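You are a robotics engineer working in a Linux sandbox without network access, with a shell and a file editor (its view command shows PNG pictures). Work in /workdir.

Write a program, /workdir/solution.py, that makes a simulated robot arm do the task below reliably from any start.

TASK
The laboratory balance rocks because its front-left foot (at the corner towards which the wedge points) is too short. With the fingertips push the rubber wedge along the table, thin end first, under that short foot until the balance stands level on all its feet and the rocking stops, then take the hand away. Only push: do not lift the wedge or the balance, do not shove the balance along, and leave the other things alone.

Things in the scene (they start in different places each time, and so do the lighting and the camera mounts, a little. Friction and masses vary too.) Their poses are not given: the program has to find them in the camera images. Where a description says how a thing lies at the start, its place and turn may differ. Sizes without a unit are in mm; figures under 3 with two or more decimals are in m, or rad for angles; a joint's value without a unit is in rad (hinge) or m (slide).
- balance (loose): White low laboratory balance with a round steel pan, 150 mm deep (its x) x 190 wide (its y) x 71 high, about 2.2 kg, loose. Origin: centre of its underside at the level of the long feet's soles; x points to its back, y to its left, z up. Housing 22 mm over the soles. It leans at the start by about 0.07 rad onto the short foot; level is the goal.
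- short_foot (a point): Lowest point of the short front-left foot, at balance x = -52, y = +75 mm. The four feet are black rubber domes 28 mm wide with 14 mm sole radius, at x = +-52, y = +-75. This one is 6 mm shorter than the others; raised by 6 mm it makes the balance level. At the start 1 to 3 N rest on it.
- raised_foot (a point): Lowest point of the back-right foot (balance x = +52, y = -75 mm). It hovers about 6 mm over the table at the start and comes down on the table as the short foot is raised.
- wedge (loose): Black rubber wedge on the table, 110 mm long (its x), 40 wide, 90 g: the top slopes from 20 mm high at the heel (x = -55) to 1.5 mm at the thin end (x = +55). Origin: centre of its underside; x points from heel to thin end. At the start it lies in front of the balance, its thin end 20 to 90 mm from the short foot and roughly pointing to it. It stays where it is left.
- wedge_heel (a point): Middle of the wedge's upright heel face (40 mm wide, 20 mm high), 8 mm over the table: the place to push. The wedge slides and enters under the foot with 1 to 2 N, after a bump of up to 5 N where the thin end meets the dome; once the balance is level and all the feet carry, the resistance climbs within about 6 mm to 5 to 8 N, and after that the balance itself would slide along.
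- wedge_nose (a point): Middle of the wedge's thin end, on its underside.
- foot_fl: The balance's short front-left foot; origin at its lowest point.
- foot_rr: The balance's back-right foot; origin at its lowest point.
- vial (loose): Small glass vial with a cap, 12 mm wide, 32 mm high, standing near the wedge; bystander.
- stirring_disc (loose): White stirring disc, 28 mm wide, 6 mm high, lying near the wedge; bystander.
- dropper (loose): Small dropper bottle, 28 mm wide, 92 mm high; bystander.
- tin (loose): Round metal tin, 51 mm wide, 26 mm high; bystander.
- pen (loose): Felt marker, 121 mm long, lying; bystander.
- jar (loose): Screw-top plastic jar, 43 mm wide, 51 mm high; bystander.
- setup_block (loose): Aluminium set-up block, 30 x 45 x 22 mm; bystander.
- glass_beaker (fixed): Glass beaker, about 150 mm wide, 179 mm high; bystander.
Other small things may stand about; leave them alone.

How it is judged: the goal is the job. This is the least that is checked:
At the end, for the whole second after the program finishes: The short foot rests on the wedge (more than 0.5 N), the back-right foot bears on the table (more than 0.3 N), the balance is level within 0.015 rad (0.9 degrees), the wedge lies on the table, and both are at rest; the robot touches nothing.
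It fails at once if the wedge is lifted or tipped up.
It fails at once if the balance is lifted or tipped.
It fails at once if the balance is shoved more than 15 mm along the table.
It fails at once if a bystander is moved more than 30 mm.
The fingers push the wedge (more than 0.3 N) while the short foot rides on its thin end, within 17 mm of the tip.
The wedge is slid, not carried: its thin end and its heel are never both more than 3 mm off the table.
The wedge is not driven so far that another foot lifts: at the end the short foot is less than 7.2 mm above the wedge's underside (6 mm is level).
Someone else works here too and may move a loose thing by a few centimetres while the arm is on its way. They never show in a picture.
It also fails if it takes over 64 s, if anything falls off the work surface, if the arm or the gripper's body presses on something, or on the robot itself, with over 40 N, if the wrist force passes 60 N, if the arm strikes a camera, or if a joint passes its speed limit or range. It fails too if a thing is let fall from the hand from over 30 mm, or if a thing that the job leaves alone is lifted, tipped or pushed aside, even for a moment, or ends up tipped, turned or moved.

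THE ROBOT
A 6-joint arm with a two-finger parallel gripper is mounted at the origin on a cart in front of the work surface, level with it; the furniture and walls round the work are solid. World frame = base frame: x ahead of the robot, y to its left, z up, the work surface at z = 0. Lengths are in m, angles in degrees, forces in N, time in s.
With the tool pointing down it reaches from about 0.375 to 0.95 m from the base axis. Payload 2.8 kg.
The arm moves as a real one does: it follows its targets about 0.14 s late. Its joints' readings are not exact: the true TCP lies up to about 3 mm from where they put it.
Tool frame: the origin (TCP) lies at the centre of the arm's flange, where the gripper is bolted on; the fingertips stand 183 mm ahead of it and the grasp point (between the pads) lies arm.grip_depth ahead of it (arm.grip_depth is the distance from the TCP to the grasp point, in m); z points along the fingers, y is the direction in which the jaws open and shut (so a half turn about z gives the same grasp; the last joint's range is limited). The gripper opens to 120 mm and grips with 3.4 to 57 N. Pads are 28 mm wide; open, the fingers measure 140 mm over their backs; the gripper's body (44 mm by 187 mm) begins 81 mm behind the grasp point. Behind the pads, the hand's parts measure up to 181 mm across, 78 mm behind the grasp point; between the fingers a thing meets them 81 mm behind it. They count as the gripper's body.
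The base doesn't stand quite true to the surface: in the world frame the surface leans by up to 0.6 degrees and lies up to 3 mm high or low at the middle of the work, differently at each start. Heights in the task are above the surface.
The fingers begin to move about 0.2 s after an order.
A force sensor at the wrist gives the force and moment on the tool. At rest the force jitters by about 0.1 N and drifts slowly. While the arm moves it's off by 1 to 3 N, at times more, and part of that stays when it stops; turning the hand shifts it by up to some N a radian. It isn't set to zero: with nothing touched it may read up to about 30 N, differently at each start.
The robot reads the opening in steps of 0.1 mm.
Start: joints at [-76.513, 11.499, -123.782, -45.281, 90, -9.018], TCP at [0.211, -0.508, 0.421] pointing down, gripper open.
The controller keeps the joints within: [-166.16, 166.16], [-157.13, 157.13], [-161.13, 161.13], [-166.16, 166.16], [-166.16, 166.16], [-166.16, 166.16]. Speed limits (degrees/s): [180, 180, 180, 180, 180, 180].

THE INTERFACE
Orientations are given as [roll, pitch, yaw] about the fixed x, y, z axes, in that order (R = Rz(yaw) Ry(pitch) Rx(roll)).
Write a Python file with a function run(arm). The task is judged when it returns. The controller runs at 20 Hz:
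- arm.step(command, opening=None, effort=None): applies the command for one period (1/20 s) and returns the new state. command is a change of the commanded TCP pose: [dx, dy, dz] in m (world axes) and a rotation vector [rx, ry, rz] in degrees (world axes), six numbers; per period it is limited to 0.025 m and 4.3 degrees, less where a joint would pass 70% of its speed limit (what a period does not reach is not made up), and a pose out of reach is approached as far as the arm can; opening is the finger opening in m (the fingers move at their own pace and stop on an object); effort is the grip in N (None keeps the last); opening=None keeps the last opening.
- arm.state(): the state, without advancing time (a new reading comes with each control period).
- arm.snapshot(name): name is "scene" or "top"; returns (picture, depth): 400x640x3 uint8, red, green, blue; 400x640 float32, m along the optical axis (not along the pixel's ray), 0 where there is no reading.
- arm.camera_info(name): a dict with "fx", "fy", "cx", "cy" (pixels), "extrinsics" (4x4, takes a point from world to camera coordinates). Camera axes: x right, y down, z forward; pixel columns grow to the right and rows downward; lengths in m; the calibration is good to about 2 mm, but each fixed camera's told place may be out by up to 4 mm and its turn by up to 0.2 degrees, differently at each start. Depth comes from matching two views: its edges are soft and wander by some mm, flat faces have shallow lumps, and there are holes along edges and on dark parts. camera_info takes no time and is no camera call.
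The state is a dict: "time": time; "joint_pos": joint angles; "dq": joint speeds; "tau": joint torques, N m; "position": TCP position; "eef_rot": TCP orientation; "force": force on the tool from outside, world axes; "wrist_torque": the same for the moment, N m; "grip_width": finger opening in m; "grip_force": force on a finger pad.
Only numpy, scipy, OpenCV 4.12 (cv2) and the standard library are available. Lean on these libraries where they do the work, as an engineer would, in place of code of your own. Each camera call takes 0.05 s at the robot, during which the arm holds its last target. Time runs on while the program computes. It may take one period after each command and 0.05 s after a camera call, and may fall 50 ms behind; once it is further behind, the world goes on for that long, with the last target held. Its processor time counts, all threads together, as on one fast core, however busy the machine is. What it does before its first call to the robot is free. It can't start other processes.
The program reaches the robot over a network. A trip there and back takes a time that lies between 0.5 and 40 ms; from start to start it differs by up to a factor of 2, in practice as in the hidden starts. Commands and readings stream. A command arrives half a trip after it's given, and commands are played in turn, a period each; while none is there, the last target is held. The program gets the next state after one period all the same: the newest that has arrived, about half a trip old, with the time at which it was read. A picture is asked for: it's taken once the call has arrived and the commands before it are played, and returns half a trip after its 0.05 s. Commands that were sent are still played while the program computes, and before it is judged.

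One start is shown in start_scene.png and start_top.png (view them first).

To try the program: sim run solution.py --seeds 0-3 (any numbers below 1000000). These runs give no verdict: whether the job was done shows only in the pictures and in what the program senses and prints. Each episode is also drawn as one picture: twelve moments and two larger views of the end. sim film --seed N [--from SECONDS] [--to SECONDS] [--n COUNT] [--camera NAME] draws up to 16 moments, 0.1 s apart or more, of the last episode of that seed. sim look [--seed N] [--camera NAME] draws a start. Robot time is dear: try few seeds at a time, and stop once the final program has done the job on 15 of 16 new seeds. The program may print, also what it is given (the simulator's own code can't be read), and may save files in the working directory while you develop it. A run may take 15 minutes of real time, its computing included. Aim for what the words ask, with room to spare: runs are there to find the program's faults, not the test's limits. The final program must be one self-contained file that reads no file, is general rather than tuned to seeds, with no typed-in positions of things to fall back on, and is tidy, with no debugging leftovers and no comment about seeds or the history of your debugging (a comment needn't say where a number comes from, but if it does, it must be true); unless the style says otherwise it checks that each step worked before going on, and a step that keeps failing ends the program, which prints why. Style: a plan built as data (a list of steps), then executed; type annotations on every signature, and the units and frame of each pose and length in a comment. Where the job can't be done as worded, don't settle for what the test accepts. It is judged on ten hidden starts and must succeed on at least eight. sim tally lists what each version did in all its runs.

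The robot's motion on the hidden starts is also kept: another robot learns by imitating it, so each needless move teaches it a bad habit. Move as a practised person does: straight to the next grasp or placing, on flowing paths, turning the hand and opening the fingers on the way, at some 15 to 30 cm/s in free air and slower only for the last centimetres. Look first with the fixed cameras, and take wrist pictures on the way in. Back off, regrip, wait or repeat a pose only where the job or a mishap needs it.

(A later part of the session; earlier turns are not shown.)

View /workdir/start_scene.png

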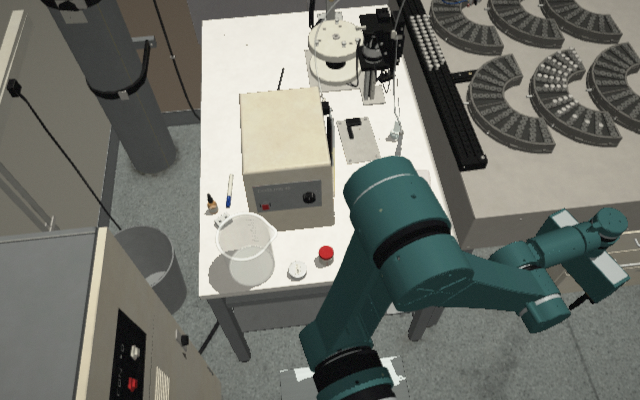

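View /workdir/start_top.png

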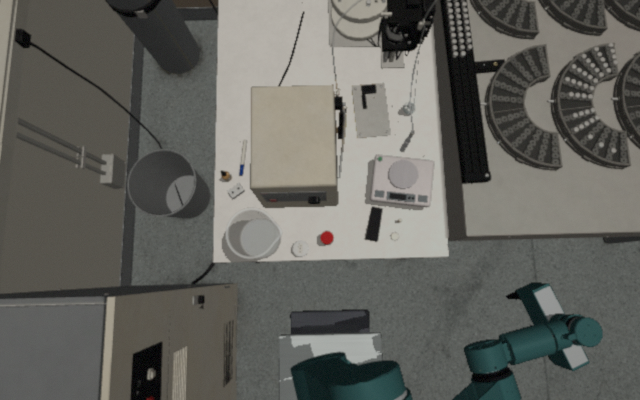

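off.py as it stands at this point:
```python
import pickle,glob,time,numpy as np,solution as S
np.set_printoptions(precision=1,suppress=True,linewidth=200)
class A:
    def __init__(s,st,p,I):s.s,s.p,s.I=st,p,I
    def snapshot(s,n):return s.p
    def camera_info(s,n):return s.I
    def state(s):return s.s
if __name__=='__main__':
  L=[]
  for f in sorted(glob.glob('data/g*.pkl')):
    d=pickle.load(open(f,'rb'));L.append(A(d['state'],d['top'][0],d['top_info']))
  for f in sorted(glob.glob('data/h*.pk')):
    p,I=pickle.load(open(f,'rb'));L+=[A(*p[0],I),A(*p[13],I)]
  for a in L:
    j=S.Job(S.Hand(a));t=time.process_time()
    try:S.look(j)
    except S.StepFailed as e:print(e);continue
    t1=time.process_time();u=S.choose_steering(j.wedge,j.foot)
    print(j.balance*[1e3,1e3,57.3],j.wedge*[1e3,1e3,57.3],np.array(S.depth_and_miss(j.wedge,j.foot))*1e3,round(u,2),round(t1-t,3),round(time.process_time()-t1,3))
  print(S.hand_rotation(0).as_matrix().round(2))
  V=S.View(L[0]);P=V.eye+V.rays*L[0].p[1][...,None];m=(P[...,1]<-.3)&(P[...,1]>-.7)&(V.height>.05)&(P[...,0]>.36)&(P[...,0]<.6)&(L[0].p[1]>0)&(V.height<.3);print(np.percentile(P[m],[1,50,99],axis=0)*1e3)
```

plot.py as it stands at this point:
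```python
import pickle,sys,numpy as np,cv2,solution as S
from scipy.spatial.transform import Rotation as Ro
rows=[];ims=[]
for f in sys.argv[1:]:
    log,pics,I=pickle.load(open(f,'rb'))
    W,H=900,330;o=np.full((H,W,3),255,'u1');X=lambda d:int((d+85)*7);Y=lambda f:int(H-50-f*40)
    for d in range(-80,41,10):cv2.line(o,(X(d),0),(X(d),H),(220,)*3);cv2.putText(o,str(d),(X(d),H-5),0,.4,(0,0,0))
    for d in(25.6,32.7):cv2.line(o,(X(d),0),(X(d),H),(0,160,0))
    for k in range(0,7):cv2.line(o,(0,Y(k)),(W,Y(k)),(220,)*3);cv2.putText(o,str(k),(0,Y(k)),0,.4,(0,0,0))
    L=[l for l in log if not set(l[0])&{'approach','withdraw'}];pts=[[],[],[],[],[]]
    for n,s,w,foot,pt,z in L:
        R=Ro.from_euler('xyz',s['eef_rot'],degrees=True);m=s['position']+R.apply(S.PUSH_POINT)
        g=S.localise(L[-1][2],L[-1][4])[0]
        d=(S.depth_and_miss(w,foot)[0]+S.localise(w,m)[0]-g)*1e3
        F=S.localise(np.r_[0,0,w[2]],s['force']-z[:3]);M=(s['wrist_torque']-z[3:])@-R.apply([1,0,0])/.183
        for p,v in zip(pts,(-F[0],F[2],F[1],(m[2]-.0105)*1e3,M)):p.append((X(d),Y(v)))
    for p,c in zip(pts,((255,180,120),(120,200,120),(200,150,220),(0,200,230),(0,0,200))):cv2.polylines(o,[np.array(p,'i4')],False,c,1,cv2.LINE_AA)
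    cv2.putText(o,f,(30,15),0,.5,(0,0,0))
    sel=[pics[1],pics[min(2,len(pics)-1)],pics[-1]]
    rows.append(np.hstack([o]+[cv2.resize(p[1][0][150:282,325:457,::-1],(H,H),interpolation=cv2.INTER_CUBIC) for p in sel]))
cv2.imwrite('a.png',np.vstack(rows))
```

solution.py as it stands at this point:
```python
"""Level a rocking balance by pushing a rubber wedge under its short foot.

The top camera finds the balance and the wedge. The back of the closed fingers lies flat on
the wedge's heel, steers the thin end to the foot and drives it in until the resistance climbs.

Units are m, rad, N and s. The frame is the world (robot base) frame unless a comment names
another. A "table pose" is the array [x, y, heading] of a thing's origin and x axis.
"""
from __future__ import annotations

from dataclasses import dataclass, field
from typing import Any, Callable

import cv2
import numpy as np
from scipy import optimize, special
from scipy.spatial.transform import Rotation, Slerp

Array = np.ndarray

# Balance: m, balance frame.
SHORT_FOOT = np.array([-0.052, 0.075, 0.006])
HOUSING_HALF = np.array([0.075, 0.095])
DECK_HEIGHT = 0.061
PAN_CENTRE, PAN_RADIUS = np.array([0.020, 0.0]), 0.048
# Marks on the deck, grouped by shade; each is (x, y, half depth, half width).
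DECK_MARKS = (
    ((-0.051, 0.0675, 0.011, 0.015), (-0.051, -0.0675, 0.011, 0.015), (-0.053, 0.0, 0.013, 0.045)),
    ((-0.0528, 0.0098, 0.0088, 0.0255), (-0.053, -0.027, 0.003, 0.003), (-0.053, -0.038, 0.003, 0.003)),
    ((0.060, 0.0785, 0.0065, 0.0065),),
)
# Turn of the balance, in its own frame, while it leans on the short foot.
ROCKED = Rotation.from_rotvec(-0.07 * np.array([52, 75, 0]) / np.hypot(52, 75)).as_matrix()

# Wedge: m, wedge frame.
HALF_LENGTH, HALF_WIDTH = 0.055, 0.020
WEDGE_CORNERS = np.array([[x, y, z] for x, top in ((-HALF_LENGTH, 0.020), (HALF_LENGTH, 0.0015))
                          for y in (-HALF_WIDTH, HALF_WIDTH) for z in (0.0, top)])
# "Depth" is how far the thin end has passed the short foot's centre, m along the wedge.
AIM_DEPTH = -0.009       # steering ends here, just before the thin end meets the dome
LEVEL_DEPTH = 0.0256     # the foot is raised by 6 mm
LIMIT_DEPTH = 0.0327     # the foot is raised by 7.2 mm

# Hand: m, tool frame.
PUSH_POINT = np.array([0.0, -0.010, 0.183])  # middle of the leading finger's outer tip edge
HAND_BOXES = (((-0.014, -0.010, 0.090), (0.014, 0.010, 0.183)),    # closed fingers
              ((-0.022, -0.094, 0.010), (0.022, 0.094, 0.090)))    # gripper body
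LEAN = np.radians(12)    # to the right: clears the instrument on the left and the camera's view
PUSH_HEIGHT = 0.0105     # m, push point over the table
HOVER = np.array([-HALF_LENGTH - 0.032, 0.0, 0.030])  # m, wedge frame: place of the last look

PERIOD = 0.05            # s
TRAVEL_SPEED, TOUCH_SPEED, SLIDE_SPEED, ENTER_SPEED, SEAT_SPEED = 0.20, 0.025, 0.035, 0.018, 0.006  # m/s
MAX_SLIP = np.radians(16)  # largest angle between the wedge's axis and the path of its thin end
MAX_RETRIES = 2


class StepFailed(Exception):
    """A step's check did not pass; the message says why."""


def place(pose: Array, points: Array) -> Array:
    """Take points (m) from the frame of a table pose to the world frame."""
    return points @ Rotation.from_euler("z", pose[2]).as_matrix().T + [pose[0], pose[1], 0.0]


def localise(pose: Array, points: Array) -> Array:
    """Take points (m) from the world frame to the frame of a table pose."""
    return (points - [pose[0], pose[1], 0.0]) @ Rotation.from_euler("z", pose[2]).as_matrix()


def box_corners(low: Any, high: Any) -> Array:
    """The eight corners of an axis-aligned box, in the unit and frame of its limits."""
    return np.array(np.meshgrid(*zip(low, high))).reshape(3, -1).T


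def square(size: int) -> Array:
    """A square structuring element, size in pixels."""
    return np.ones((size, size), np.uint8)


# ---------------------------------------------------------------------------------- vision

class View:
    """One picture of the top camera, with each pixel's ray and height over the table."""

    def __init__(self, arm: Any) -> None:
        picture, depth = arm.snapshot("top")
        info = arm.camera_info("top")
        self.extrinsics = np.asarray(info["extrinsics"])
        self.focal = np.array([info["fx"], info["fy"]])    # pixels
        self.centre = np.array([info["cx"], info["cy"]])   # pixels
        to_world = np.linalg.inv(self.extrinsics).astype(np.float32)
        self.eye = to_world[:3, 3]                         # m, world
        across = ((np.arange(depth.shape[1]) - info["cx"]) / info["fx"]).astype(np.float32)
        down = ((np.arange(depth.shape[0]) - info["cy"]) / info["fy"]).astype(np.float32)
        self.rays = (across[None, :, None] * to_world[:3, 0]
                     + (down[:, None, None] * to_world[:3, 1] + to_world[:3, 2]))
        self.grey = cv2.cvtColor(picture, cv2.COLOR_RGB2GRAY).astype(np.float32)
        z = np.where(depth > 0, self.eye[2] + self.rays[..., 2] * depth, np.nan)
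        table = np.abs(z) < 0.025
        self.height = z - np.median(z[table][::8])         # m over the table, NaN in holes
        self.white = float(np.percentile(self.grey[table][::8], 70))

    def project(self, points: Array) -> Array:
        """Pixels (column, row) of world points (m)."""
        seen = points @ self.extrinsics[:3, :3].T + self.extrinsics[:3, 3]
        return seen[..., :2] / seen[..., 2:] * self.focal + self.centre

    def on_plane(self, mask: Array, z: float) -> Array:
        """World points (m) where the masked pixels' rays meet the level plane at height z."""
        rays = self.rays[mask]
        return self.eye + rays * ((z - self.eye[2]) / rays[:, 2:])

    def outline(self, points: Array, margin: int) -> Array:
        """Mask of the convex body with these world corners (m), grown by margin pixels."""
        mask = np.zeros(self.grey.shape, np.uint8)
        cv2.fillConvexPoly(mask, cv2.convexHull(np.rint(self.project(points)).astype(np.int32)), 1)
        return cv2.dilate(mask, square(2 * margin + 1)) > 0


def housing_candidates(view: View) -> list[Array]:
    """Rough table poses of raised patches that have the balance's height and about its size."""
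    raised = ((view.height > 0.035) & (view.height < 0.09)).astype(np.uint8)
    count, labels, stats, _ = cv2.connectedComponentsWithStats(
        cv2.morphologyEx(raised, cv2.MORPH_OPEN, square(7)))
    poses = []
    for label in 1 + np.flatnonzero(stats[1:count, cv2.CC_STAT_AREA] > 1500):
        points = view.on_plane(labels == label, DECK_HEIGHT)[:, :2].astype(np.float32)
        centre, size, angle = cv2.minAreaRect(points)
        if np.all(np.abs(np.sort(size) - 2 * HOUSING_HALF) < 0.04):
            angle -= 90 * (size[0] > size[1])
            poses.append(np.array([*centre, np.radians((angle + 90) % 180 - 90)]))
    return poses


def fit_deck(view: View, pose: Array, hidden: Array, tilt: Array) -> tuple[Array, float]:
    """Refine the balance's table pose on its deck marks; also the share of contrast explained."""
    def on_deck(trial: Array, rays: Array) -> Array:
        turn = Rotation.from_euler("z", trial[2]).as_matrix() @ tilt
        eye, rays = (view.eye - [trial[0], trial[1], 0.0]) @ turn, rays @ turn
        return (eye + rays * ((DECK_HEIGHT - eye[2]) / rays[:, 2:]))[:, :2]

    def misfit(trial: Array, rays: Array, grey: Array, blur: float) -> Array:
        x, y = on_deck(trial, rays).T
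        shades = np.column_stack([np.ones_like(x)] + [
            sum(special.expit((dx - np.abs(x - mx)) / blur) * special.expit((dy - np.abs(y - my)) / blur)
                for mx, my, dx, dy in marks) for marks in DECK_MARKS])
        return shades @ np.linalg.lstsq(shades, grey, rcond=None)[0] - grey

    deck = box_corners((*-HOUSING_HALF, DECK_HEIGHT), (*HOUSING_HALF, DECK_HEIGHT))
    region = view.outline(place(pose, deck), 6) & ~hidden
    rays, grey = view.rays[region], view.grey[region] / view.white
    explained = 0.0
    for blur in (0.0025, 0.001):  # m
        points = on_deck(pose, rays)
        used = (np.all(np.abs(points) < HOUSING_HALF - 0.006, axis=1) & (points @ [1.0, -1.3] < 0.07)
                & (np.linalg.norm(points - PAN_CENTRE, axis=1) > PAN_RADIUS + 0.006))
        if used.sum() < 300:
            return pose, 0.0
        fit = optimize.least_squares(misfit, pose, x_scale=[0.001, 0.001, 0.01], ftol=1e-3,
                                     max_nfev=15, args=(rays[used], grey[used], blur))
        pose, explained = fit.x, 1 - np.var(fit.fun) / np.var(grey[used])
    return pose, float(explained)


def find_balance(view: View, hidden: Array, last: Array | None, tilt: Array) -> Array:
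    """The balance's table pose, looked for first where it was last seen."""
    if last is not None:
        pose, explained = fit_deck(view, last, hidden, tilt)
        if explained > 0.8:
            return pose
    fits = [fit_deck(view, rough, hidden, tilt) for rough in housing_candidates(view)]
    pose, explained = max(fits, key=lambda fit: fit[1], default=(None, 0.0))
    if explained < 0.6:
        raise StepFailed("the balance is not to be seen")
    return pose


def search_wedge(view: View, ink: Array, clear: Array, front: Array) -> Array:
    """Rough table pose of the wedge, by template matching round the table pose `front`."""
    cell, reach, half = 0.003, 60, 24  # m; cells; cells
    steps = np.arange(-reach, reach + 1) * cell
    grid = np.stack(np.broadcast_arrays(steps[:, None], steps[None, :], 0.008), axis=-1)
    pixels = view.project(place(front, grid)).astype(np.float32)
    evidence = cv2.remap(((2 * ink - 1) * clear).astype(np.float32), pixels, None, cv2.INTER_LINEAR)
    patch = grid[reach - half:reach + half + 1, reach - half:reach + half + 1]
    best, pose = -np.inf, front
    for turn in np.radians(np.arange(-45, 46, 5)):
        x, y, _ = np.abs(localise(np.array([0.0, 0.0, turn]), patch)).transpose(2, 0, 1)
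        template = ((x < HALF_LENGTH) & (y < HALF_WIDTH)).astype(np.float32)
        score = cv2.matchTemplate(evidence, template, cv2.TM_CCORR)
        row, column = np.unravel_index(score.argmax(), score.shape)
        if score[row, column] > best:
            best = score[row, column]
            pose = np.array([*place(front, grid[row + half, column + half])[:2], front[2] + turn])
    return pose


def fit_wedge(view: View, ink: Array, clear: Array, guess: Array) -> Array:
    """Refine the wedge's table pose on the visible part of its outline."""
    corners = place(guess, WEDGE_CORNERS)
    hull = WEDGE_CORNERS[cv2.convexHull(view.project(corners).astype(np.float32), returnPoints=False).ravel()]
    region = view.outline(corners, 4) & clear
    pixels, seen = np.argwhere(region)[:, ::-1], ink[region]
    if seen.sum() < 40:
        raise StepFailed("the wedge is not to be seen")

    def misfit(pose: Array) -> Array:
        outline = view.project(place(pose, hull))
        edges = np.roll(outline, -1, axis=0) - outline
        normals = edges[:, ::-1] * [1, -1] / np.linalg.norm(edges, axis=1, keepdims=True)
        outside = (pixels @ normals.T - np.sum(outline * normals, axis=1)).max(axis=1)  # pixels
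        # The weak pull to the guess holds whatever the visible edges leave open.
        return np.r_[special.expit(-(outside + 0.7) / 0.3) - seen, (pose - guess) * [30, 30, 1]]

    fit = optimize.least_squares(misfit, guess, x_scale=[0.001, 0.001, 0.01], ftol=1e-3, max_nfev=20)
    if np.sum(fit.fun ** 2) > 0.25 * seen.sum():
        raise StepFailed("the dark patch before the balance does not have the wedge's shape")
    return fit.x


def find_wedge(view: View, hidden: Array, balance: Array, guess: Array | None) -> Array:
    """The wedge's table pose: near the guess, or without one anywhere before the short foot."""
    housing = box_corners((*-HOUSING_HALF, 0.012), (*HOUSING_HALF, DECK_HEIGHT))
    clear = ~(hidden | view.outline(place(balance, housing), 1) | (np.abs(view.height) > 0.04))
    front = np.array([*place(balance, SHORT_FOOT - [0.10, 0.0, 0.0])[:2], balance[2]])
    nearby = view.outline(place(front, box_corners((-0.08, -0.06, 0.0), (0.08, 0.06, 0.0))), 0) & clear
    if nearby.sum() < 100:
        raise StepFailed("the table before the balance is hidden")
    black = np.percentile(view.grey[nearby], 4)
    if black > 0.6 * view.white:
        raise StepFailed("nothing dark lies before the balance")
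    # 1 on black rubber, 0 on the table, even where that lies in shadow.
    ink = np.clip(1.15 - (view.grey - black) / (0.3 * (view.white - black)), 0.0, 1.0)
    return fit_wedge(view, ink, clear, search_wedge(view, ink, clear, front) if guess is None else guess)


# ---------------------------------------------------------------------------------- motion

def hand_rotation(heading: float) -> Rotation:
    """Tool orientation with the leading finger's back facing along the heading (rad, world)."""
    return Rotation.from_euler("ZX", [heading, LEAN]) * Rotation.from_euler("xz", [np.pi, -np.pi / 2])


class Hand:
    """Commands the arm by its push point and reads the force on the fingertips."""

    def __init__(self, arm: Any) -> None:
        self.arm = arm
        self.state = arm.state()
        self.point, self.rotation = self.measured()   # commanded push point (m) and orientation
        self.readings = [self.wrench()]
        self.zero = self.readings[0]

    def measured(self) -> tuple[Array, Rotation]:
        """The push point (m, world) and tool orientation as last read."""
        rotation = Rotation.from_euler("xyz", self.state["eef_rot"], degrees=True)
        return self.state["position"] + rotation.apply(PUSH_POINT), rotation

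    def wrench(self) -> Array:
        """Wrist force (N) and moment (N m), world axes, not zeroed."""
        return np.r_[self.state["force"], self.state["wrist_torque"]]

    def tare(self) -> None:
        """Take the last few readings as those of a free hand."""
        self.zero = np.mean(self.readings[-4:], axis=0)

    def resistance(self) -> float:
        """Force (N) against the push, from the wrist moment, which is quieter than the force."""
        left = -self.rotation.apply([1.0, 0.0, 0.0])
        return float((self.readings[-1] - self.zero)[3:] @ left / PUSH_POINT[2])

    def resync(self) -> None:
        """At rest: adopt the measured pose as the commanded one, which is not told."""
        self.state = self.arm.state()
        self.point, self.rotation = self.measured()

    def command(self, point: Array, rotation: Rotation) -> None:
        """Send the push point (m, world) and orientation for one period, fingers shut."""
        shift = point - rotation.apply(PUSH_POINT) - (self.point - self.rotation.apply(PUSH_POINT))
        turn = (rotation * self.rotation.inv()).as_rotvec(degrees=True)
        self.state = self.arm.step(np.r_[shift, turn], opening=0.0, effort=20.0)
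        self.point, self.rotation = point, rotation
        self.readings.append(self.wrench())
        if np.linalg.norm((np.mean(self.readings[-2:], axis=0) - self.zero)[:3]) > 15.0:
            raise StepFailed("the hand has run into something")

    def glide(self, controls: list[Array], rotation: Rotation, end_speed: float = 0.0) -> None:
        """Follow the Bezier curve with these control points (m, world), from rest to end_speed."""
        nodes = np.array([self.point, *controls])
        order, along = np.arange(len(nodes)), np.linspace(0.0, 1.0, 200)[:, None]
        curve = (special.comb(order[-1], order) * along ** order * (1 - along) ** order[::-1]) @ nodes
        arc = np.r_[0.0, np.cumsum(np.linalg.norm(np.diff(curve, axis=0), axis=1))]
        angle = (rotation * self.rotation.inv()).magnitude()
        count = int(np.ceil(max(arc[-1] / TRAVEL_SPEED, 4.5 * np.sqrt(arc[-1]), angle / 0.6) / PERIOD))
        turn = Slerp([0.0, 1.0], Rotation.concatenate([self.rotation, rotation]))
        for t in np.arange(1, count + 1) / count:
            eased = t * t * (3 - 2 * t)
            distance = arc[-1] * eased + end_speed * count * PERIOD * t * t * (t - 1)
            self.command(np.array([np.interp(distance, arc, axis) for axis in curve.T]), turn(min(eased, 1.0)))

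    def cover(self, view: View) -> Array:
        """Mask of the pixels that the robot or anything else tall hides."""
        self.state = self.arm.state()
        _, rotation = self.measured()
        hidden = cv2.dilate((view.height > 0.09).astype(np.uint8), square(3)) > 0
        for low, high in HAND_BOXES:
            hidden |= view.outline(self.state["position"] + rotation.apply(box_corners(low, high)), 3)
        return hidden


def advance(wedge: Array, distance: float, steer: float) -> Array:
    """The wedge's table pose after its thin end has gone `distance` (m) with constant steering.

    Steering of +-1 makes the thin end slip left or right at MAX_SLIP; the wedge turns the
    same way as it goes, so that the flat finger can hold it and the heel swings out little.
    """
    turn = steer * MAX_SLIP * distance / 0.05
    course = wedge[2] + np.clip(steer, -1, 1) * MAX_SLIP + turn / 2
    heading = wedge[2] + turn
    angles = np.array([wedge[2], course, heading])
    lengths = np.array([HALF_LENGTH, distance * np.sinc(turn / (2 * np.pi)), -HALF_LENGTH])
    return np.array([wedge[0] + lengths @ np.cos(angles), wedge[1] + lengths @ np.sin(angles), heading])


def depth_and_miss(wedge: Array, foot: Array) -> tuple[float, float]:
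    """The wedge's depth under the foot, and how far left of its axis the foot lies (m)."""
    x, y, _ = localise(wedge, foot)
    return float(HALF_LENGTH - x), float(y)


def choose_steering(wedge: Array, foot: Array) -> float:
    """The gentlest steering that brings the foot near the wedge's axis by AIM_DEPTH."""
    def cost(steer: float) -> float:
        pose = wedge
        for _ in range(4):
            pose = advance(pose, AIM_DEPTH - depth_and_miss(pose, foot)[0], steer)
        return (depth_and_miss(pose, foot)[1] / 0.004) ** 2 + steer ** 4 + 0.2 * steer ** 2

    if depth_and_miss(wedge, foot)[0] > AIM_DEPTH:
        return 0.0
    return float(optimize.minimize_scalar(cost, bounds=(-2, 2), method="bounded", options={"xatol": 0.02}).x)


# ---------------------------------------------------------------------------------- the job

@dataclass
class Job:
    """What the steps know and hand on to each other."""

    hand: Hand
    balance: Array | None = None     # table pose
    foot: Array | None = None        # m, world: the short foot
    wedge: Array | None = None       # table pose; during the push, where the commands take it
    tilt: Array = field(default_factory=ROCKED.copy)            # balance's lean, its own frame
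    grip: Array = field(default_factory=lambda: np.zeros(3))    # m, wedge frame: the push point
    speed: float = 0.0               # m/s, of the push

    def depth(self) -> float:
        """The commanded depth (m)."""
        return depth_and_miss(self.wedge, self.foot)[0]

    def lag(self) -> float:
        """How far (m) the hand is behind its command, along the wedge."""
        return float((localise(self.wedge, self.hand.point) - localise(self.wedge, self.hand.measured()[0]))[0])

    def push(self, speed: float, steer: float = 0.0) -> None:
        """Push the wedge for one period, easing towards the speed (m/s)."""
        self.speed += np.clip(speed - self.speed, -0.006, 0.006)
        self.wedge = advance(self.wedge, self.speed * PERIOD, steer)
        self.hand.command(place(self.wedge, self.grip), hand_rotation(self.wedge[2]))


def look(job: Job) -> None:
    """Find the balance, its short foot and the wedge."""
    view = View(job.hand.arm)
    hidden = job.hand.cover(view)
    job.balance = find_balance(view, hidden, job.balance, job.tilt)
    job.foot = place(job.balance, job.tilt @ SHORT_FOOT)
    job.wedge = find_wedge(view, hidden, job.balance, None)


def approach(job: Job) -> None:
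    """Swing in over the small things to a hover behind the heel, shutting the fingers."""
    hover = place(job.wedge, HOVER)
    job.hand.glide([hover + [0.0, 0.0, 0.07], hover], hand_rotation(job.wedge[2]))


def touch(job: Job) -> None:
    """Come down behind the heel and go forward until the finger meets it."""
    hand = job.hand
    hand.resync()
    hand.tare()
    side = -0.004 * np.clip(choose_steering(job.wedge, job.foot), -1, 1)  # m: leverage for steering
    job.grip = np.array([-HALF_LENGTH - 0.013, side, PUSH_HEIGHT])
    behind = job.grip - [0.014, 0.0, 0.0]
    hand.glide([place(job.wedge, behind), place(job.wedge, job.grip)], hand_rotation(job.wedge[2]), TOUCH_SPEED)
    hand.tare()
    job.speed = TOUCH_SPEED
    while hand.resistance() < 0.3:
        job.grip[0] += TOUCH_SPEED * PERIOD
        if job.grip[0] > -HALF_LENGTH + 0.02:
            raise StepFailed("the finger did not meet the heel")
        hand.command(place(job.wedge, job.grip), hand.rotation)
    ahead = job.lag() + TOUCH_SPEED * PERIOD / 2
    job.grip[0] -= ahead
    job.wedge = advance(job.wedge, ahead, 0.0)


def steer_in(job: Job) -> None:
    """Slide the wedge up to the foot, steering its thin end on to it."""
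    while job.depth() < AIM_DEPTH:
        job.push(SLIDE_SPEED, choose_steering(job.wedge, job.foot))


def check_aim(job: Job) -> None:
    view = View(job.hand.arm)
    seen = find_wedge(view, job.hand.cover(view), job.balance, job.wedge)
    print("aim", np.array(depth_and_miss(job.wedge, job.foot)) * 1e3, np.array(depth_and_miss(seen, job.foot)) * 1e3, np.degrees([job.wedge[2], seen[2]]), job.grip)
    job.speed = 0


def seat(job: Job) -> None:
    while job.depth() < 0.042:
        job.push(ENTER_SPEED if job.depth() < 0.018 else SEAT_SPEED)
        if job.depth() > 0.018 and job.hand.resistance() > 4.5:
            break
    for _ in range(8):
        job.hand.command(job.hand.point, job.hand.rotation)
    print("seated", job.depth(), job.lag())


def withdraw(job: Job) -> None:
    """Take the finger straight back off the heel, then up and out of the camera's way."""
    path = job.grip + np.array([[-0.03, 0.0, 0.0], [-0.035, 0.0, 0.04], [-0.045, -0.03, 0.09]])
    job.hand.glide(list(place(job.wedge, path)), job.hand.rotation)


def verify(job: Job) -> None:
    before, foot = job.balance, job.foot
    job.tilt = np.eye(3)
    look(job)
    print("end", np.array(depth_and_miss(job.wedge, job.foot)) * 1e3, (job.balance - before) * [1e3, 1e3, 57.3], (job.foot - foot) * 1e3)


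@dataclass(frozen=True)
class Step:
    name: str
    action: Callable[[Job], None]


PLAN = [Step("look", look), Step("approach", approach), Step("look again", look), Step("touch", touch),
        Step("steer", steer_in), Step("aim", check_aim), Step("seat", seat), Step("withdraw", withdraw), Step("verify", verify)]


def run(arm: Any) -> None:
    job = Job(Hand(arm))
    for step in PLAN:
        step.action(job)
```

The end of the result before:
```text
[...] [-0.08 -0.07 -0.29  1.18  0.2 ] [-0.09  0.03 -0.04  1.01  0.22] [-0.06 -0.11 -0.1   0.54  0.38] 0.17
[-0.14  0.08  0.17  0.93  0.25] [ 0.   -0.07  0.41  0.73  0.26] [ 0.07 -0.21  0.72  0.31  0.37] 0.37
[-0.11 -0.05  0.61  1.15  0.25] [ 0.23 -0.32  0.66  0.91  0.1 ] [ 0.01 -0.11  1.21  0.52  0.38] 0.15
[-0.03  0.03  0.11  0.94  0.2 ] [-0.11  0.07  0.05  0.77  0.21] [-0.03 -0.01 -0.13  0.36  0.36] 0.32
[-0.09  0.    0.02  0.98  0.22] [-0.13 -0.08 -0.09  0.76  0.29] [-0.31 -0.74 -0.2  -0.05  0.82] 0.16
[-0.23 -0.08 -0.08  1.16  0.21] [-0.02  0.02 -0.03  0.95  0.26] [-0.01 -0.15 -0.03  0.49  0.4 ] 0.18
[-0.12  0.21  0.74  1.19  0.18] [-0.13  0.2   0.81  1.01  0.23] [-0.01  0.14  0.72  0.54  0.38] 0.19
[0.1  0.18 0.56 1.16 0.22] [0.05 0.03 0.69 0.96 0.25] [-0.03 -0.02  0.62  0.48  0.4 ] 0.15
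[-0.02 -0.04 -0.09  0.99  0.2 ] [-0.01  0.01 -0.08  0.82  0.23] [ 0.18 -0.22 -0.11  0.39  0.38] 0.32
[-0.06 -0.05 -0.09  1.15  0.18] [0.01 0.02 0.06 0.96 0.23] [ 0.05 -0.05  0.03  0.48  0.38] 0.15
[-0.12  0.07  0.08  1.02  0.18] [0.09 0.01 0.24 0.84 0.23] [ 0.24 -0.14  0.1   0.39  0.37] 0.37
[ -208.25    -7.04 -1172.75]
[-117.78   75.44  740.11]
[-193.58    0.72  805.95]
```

```bash
cd /workdir; python3 - <<'E'
s=open('solution.py').read()
def rep(a,b):
    global s
    assert s.count(a)==1,a
    s=s.replace(a,b)
def between(a,b,new):
    global s
    i=s.index(a);j=s.index(b,i) if b else len(s)
    s=s[:i]+new+s[j:]
rep('''        # The weak pull to the guess holds whatever the visible edges leave open.
        return np.r_[special.expit(-(outside + 0.7) / 0.3) - seen''','''        # Blur leaves the full black 0.9 pixels inside the true edge. The weak pull to the
        # guess holds whatever the visible edges leave open.
        return np.r_[special.expit(-(outside + 0.9) / 0.25) - seen''')
rep('1.15 - (view.grey - black) / (0.3 *','1.1 - (view.grey - black) / (0.45 *')
rep('''# 1 on black rubber, 0 on the table, even where that lies in shadow.''','''# 1 on black rubber, near 0 on the table, even where that lies in shadow.''')
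rep('''balance: Array, guess: Array | None) -> Array:
    """The wedge's table pose: near the guess, or without one anywhere before the short foot."""''','''balance: Array) -> Array:
    """The table pose of the wedge that lies before the balance's short foot."""''')
rep('search_wedge(view, ink, clear, front) if guess is None else guess','search_wedge(view, ink, clear, front)')
between('# Turn of the balance','\n# Wedge:','''# Rotation vector (rad, balance frame) of the balance while the short foot is on the table.
ROCKED = -0.07 * np.array([52, 75, 0]) / np.hypot(52, 75)
''')
between('AIM_DEPTH =','\n\nclass StepFailed','''AIM_DEPTH = -0.008       # steering ends here, just before the thin end meets the dome
RAMP_DEPTH = 0.005       # the foot is over the bump and rides up the slope
SLOW_DEPTH = 0.017       # from here on the push is slow
LEVEL_DEPTH = 0.0256     # the foot is raised by 6 mm
LIMIT_DEPTH = 0.0327     # the foot is raised by 7.2 mm
SEAT_CLIMB = 2.3         # N, rise in resistance which shows that all the feet carry

# Hand: m, tool frame.
PUSH_POINT = np.array([0.0, -0.010, 0.183])  # middle of the leading finger's outer tip edge
HAND_BOXES = (((-0.014, -0.010, 0.090), (0.014, 0.010, 0.183)),    # closed fingers
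              ((-0.022, -0.094, 0.010), (0.022, 0.094, 0.090)))    # gripper body
SENSOR_LEVER = 0.20      # m, from the wrist sensor to the contact
LEAN = np.radians(12)    # to the right: clears the instrument on the left and the camera's view
START_TCP = np.array([0.211, -0.508, 0.421])  # m, world: the arm's first target, pointing down
PUSH_HEIGHT = 0.0115     # m, push point over the table
HOVER = np.array([-HALF_LENGTH - 0.032, 0.0, 0.032])  # m, wedge frame: place of the last look

PERIOD = 0.05            # s
TRAVEL_SPEED = 0.20      # m/s, mean in free air
TOUCH_SPEED, SLIDE_SPEED, ENTER_SPEED, SEAT_SPEED = 0.025, 0.035, 0.018, 0.007  # m/s
MAX_SLIP = np.radians(16)  # largest angle between the wedge's axis and the path of its thin end
MAX_FAILURES = 3
''')
between('class Hand:','    def glide','''class Hand:
    """Commands the arm by its push point and reads the force on the fingertips."""

    def __init__(self, arm: Any) -> None:
        self.arm = arm
        self.state = arm.state()
        # Commanded orientation and push point (m, world); the arm starts sagged below them.
        self.rotation = Rotation.from_euler("xz", [180, self.state["eef_rot"][2]], degrees=True)
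        self.point = START_TCP + self.rotation.apply(PUSH_POINT)
        self.readings = [self.wrench()]
        self.zero = self.readings[0]

    def measured(self) -> tuple[Array, Rotation]:
        """The push point (m, world) and tool orientation as last read."""
        rotation = Rotation.from_euler("xyz", self.state["eef_rot"], degrees=True)
        return self.state["position"] + rotation.apply(PUSH_POINT), rotation

    def wrench(self) -> Array:
        """Wrist force (N) and moment (N m), world axes, not zeroed."""
        return np.r_[self.state["force"], self.state["wrist_torque"]]

    def tare(self) -> None:
        """Take the last few readings as those of a free hand."""
        self.zero = np.median(self.readings[-6:], axis=0)

    def force(self) -> Array:
        """Force on the hand (N, world), mean of two readings."""
        return (np.mean(self.readings[-2:], axis=0) - self.zero)[:3]

    def resistance(self) -> float:
        """Force (N) against the push, from the wrist moment, which is quieter than the force."""
        left = -self.rotation.apply([1.0, 0.0, 0.0])
        return float((self.readings[-1] - self.zero)[3:] @ left / SENSOR_LEVER)

    def command(self, point: Array, rotation: Rotation, force_limit: float = 15.0) -> None:
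        """Send the push point (m, world) and orientation for one period, fingers shut."""
        shift = point - rotation.apply(PUSH_POINT) - (self.point - self.rotation.apply(PUSH_POINT))
        turn = (rotation * self.rotation.inv()).as_rotvec(degrees=True)
        self.state = self.arm.step(np.r_[shift, turn], opening=0.0, effort=20.0)
        self.point, self.rotation = point, rotation
        self.readings.append(self.wrench())
        if np.linalg.norm(self.force()) > force_limit:
            raise StepFailed("the hand has run into something")

''')
rep('''    def glide(self, controls: list[Array], rotation: Rotation, end_speed: float = 0.0) -> None:
        """Follow the Bezier curve with these control points (m, world), from rest to end_speed."""''','''    def glide(self, controls: list[Array], rotation: Rotation, end_speed: float = 0.0,
              force_limit: float = 15.0) -> None:
        """Follow a Bezier curve (control points: m, world) from rest to end_speed (m/s)."""''')
rep('''            self.command(np.array([np.interp(distance, arc, axis) for axis in curve.T]), turn(min(eased, 1.0)))''','''            point = np.array([np.interp(distance, arc, axis) for axis in curve.T])
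            self.command(point, turn(min(eased, 1.0)), force_limit)''')
rep("4.5 * np.sqrt(arc[-1]), angle / 0.6) / PERIOD))","4.0 * np.sqrt(arc[-1]), angle / 0.6) / PERIOD))")
between('def choose_steering',None,'''def choose_steering(wedge: Array, foot: Array) -> float:
    """The gentlest steering that brings the foot near the wedge's axis by AIM_DEPTH."""
    to_go = AIM_DEPTH - depth_and_miss(wedge, foot)[0]  # m

    def cost(steer: float) -> float:
        pose = wedge
        for _ in range(4):
            pose = advance(pose, AIM_DEPTH - depth_and_miss(pose, foot)[0], steer)
        effort = (steer ** 4 + 0.2 * steer ** 2) * (to_go + 0.005) / 0.04
        return (depth_and_miss(pose, foot)[1] / 0.004) ** 2 + effort

    if to_go <= 0:
        return 0.0
    best = optimize.minimize_scalar(cost, bounds=(-2, 2), method="bounded", options={"xatol": 0.02})
    return float(best.x)


# ---------------------------------------------------------------------------------- the job

@dataclass
class Job:
    """What the steps know and hand on to each other."""

    hand: Hand
    balance: Array | None = None     # table pose
    foot: Array | None = None        # m, world: the short foot
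    wedge: Array | None = None       # table pose; during the push, where the commands take it
    contact: Array = field(default_factory=lambda: np.zeros(3))  # m, wedge frame: the push point
    speed: float = 0.0               # m/s, of the push
    floor: float = 0.0               # m, world: the push point's lowest z since it came under load
    at_wedge: bool = False           # the finger is down behind the heel
    climbed: bool = False            # the resistance rose as it does when all the feet carry

    def depth(self) -> float:
        """The wedge's depth (m) as last seen or commanded."""
        return depth_and_miss(self.wedge, self.foot)[0]

    def lag(self) -> float:
        """How far (m) the hand is behind its command, along the wedge."""
        measured = self.hand.measured()[0]
        return float((localise(self.wedge, self.hand.point) - localise(self.wedge, measured))[0])

    def balance_tilt(self) -> Array:
        """The balance's lean (matrix, its own frame) that goes with the wedge's depth."""
        engaged = self.wedge is not None and self.depth() > 0
        raised = np.interp(self.depth(), [0.0, LEVEL_DEPTH], [0.28, 1.0]) if engaged else 0.0
        return Rotation.from_rotvec((1 - raised) * ROCKED).as_matrix()

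    def push(self, speed: float, steer: float = 0.0) -> None:
        """Push the wedge for one period, easing towards the speed (m/s).

        A finger that sinks even slightly drags the heel down by friction and clamps the wedge
        to the table, so under the foot it is kept a few tenths of a mm over its lowest level.
        """
        z = self.hand.measured()[0][2]
        self.floor = min(self.floor, z) if self.hand.resistance() > 0.8 else z
        if self.hand.force()[2] > 3.0:
            self.contact[2] += 0.00015
        elif self.depth() > AIM_DEPTH - 0.002 and z < self.floor + 0.00025:
            self.contact[2] += 0.00008
        self.speed += np.clip(speed - self.speed, -0.004, 0.004)
        self.wedge = advance(self.wedge, self.speed * PERIOD, steer)
        self.hand.command(place(self.wedge, self.contact), hand_rotation(self.wedge[2]))


def look(job: Job) -> None:
    """Find the balance, its short foot and the wedge."""
    view = View(job.hand.arm)
    hidden, tilt = job.hand.cover(view), job.balance_tilt()
    balance = find_balance(view, hidden, job.balance, tilt)
    job.wedge = find_wedge(view, hidden, balance)
    job.balance, job.foot = balance, place(balance, tilt @ SHORT_FOOT)


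def approach(job: Job) -> None:
    """Swing in over the small things to a hover behind the heel, shutting the fingers."""
    hover = place(job.wedge, HOVER)
    arch = min(0.07, np.linalg.norm(hover - job.hand.point))  # m
    job.hand.glide([hover + [0.0, 0.0, arch], hover], hand_rotation(job.wedge[2]))


def look_again(job: Job) -> None:
    """Catch anything moved meanwhile; check that the wedge can be steered on to the foot."""
    look(job)
    if np.linalg.norm(localise(job.wedge, job.hand.point) - HOVER) > 0.010:
        raise StepFailed("the wedge has been moved")
    pose = job.wedge
    for _ in range(4):
        to_go = max(0.0, AIM_DEPTH - depth_and_miss(pose, job.foot)[0])
        pose = advance(pose, to_go, choose_steering(pose, job.foot))
    if abs(depth_and_miss(pose, job.foot)[1]) > HALF_WIDTH - 0.003:
        raise StepFailed("the wedge points too far past the foot to be steered under it")


def touch(job: Job) -> None:
    """Come down behind the heel and go forward until the finger meets it."""
    hand = job.hand
    job.speed = TOUCH_SPEED if job.depth() < RAMP_DEPTH else SEAT_SPEED
    side = -0.004 * np.clip(choose_steering(job.wedge, job.foot), -1, 1)  # m: leverage to steer
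    job.contact = np.array([-HALF_LENGTH - 0.014, side, PUSH_HEIGHT])
    job.at_wedge = True
    path = job.contact + np.array([[-0.014, 0.0, 0.0], [0.0, 0.0, 0.0]])
    hand.glide(list(place(job.wedge, path)), hand_rotation(job.wedge[2]), job.speed)
    felt = 0  # periods in a row
    while felt < 2:
        if felt == 0:
            hand.tare()
        job.contact[0] += job.speed * PERIOD
        if job.contact[0] > -HALF_LENGTH + 0.02:
            raise StepFailed("the finger did not meet the heel")
        hand.command(place(job.wedge, job.contact), hand.rotation)
        felt = felt + 1 if hand.resistance() > 0.18 else 0
    # Where the heel was met, not where it was seen, ties the wedge to the hand from here on.
    ahead = job.lag() + 1.5 * job.speed * PERIOD
    job.contact[0] -= ahead
    job.wedge = advance(job.wedge, ahead, 0.0)


def steer_in(job: Job) -> None:
    """Slide the wedge up to the foot, steering its thin end on to it."""
    while job.depth() < AIM_DEPTH:
        speed = SLIDE_SPEED if job.depth() < AIM_DEPTH - 0.005 else ENTER_SPEED
        job.push(speed, choose_steering(job.wedge, job.foot))


def enter(job: Job) -> None:
    """Push the thin end under the dome; a resistance that stays high would shove the balance."""
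    hard_going = 0.0  # m
    while job.depth() < SLOW_DEPTH:
        job.push(ENTER_SPEED)
        hard_going += job.speed * PERIOD * (job.hand.resistance() > 6.0)
        if hard_going > 0.007:
            raise StepFailed("the wedge does not go under the foot")


def seat(job: Job) -> None:
    """Push on slowly until the resistance climbs, but never near the depth that lifts a foot."""
    lowest = np.inf  # N
    job.climbed = False
    while not job.climbed and job.depth() < LIMIT_DEPTH - 0.003:
        job.push(SEAT_SPEED)
        lowest = min(lowest, job.hand.resistance())
        job.climbed = job.depth() > LEVEL_DEPTH and job.hand.resistance() > lowest + SEAT_CLIMB


def withdraw(job: Job) -> None:
    """Take the finger straight back off the heel, then up and out of the camera's way."""
    path = np.array([[-0.03, 0.0, 0.0], [-0.04, 0.0, 0.03], [-0.06, -0.02, 0.09]])  # m, wedge frame
    job.at_wedge = False
    job.hand.glide(list(place(job.wedge, job.contact + path)), job.hand.rotation, force_limit=np.inf)


def verify(job: Job) -> None:
    """Check in a picture that the foot stands on the wedge where the balance is level."""
    look(job)
    depth, miss = depth_and_miss(job.wedge, job.foot)
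    where = f"the foot is {1000 * depth:.1f} mm up the wedge and {1000 * miss:.1f} mm off its axis"
    least = LEVEL_DEPTH - 0.003 * job.climbed
    if abs(miss) > HALF_WIDTH - 0.002 or not least < depth < LIMIT_DEPTH:
        raise StepFailed(where)
    print(f"Done: {where}.")


@dataclass(frozen=True)
class Step:
    """One step of the plan, and the step from which to go on if it fails."""

    name: str
    action: Callable[[Job], None]
    resume: str


PLAN = [
    Step("look", look, resume="look"),
    Step("approach", approach, resume="look"),
    Step("look again", look_again, resume="approach"),
    Step("touch the heel", touch, resume="look"),
    Step("steer to the foot", steer_in, resume="look"),
    Step("enter under the foot", enter, resume="look"),
    Step("seat the wedge", seat, resume="look"),
    Step("withdraw", withdraw, resume="look"),
    Step("verify", verify, resume="approach"),
]


def run(arm: Any) -> None:
    """Execute the plan; after a failed step, back off and resume, a few times at most."""
    job = Job(Hand(arm))
    names = [step.name for step in PLAN]
    index = failures = 0
    while index < len(PLAN):
        step = PLAN[index]
        try:
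            step.action(job)
            index += 1
        except StepFailed as reason:
            failures += 1
            print(f"Step '{step.name}' failed: {reason}.")
            if job.at_wedge:
                withdraw(job)
            if failures > MAX_FAILURES:
                print("Giving up.")
                return
            index = names.index(step.resume)
''')
open('solution.py','w').write(s)
E
sed -i 's/\/\.183/\/.2/; s/(m\[2\]-.0105)\*1e3/(m[2]-.0115)*1e3+3/; s/sel=.*/sel=[pics[1],pics[-1]]/' plot.py
cat >> tail.py <<'E'
_look=look
def look(job):
    _look(job); print('  look %.2f'%job.hand.state['time'],np.round(job.balance*[1e3,1e3,57.3],1),np.round(job.wedge*[1e3,1e3,57.3],1),np.round(np.array(depth_and_miss(job.wedge,job.foot))*1e3,1))
PLAN[0]=Step('look',look,'look')
def _wd(job):
    print('  seated',np.round(np.array(depth_and_miss(job.wedge,job.foot))*1e3,1),job.climbed,np.round(job.contact*1e3,1)); withdraw(job)
PLAN[-2]=Step('withdraw',_wd,'look')
E
cat > go.sh <<'E'
cat solution.py tail.py > dev.py; sim run dev.py --seeds $1 | grep -v drawn | tee out.txt; python3 plot.py $(grep -o 'logs/.*pk' out.txt)
E
OMP_NUM_THREADS=1 python3 off.py | cut -c1-90 | head -24; sh go.sh 11-14
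```

View /workdir/a.png

```text
[ 669.9 -184.6   15.8] [ 490.6 -158.7   11.9] [-58.    9.2] 0.38 0.099 0.003
[ 640.1 -218.6   -5.2] [ 497.1 -122.9  -11.2] [-44.2   3.1] 0.2 0.08 0.003
[ 632.9 -238.7  -24.1] [ 497.4 -128.7  -16.1] [-64.5  13.5] 0.47 0.093 0.003
[ 657.6 -231.5  -14.1] [ 530.  -135.4   -8. ] [-40.9   2.8] 0.2 0.079 0.003
[ 621.6 -213.2  -12. ] [ 469.8 -116.5   -6.1] [-62.    0.1] 0.0 0.074 0.003
[ 625.5 -215.6  -17.8] [ 502.6 -114.    -9.8] [-42.3   2.4] 0.17 0.061 0.002
[ 689.  -243.8   -5.1] [ 513.5 -166.1   -2.5] [-75.    7.4] 0.22 0.059 0.002
[ 626.8 -197.1    3.8] [ 480.4 -129.4   -1.9] [-34.2   6.6] 0.57 0.064 0.002
[ 668.  -244.8   -2.3] [ 524.4 -135.8   -8.8] [-43.2 -17. ] -0.95 0.062 0.004
[ 668.  -244.8   -2.3] [ 524.9 -135.8   -9. ] [-42.8 -16.8] -0.95 0.086 0.004
[ 593.9 -190.1  -19.3] [468.7 -99.6 -12.9] [-43.8  20.2] 1.0 0.066 0.003
[ 593.9 -190.1  -19.3] [470.2 -99.9 -12.7] [-42.4  19.8] 1.0 0.067 0.003
[ 693.  -186.6   17.8] [ 517.5 -156.4   10.7] [-50.7   5.9] 0.3 0.081 0.003
[ 693.  -186.6   17.8] [ 518.4 -156.3   10.7] [-49.9   5.9] 0.31 0.087 0.002
[ 694.3 -139.     1.7] [516.7 -72.2   3.9] [-68.4  -1.7] -0.06 0.068 0.002
[ 694.3 -139.     1.7] [516.6 -72.2   4. ] [-68.5  -1.8] -0.06 0.067 0.001
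[ 607.3 -227.9   -3.5] [ 452.5 -152.3    2.6] [-52.3  -2.4] -0.12 0.078 0.003
[ 607.4 -227.9   -3.5] [ 452.9 -152.3    2.9] [-52.   -2.9] -0.15 0.085 0.003
[ 648.7 -167.2    1.3] [ 500.7 -131.2    9.7] [-44.3  21.4] 1.0 0.093 0.005
[ 648.8 -167.2    1.3] [ 501.4 -130.9    9.3] [-43.4  22. ] 1.0 0.096 0.004
[ 655.5 -205.1    9.6] [ 485.8 -147.9    5.6] [-50.9  -2.2] -0.11 0.077 0.002
[ 655.5 -205.1    9.6] [ 485.3 -148.1    5.8] [-51.4  -2.6] -0.13 0.061 0.002
[ 609.7 -238.5  -28.1] [501.6 -92.1 -25.2] [-56.8  -8.9] -0.38 0.068 0.002
[ 609.7 -238.5  -28.1] [502.4 -92.4 -25.1] [-56.  -9.] -0.39 0.09 0.003
seed 11: ran (11.38 s, 0.15 s of it while the program computed)
  peaks (forces smoothed over 0.04 s; joint_speed as a share of its limit): {'wrist_N': 6.41, 'joint_speed': 0.24}
  printed:
      look 0.12 [ 593.9 -190.1  -19.3] [468.7 -99.6 -12.9] [-43.8  20.2]
      look 3.10 [ 593.9 -190.1  -19.3] [469.5 -99.5 -13.2] [-42.9  20.4]
      seated [27.1  7.6] True [-49.4  -4.   12.7]
      look 10.07 [ 593.9 -189.7  -19.2] [ 537.  -106.2   -1.5] [22.7  5.2]
    Done: the foot is 22.7 mm up the wedge and 5.2 mm off its axis.
    logs/7449.pk
seed 12: ran (21.7 s, 0.33 s of it while the program computed)
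  peaks (forces smoothed over 0.04 s; joint_speed as a share of its limit): {'wrist_N': 17.12, 'joint_speed': 0.18}
  printed:
      look 0.12 [ 607.3 -227.9   -3.5] [ 452.5 -152.3    2.6] [-52.3  -2.4]
      look 2.88 [ 607.4 -227.9   -3.5] [ 451.8 -152.7    2.6] [-53.  -2.]
    Step 'enter under the foot' failed: the hand has run into something.
      look 7.64 [ 607.1 -227.6   -3.6] [ 5.026e+02 -1.522e+02  5.000e-01] [-2.1  2.2]
      look 9.00 [ 608.2 -228.6   -3.6] [ 502.6 -153.2   -1. ] [-3.3  3.9]
    Step 'enter under the foot' failed: the wedge does not go under the foot.
      look 12.62 [ 607.1 -227.5   -3.4] [ 515.2 -153.4   -1.4] [10.8  5.1]
      look 13.88 [ 607.6 -227.9   -3.5] [ 515.1 -154.    -1.9] [10.2  5.7]
      seated [27.9  5.7] True [-53.6  -0.   15.9]
      look 20.30 [ 607.3 -227.5   -3.4] [ 527.6 -153.8   -2.3] [23.1  5.5]
    Done: the foot is 23.1 mm up the wedge and 5.5 mm off its axis.
    logs/49900.pk
seed 13: ran (10.85 s, 0.11 s of it while the program computed)
  peaks (forces smoothed over 0.04 s; joint_speed as a share of its limit): {'wrist_N': 5.11, 'joint_speed': 0.17}
  printed:
      look 0.12 [ 648.7 -167.2    1.3] [ 500.7 -131.2    9.7] [-44.3  21.4]
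      look 2.96 [ 648.7 -167.3    1.3] [ 500.6 -131.     9.3] [-44.2  21.8]
      seated [26.1  8. ] True [-55.7  -4.   12.5]
      look 9.49 [ 649.1 -167.     1.3] [ 568.2 -112.9   20.5] [22.7  9. ]
    Done: the foot is 22.7 mm up the wedge and 9.0 mm off its axis.
    logs/41277.pk
seed 14: ran (11.02 s, 0.12 s of it while the program computed)
  peaks (forces smoothed over 0.04 s; joint_speed as a share of its limit): {'wrist_N': 8.73, 'joint_speed': 0.18}
  printed:
      look 0.06 [ 655.5 -205.1    9.6] [ 485.8 -147.9    5.6] [-50.9  -2.2]
      look 2.83 [ 655.5 -205.1    9.6] [ 485.  -147.9    4.8] [-51.8  -0.7]
      seated [26.1 -0. ] True [-52.8   0.2  12.8]
      look 9.66 [ 654.4 -204.2   10.4] [ 559.7 -144.3    3. ] [24.7  2.9]
    Done: the foot is 24.7 mm up the wedge and 2.9 mm off its axis.
    logs/9127.pk
4 run
```

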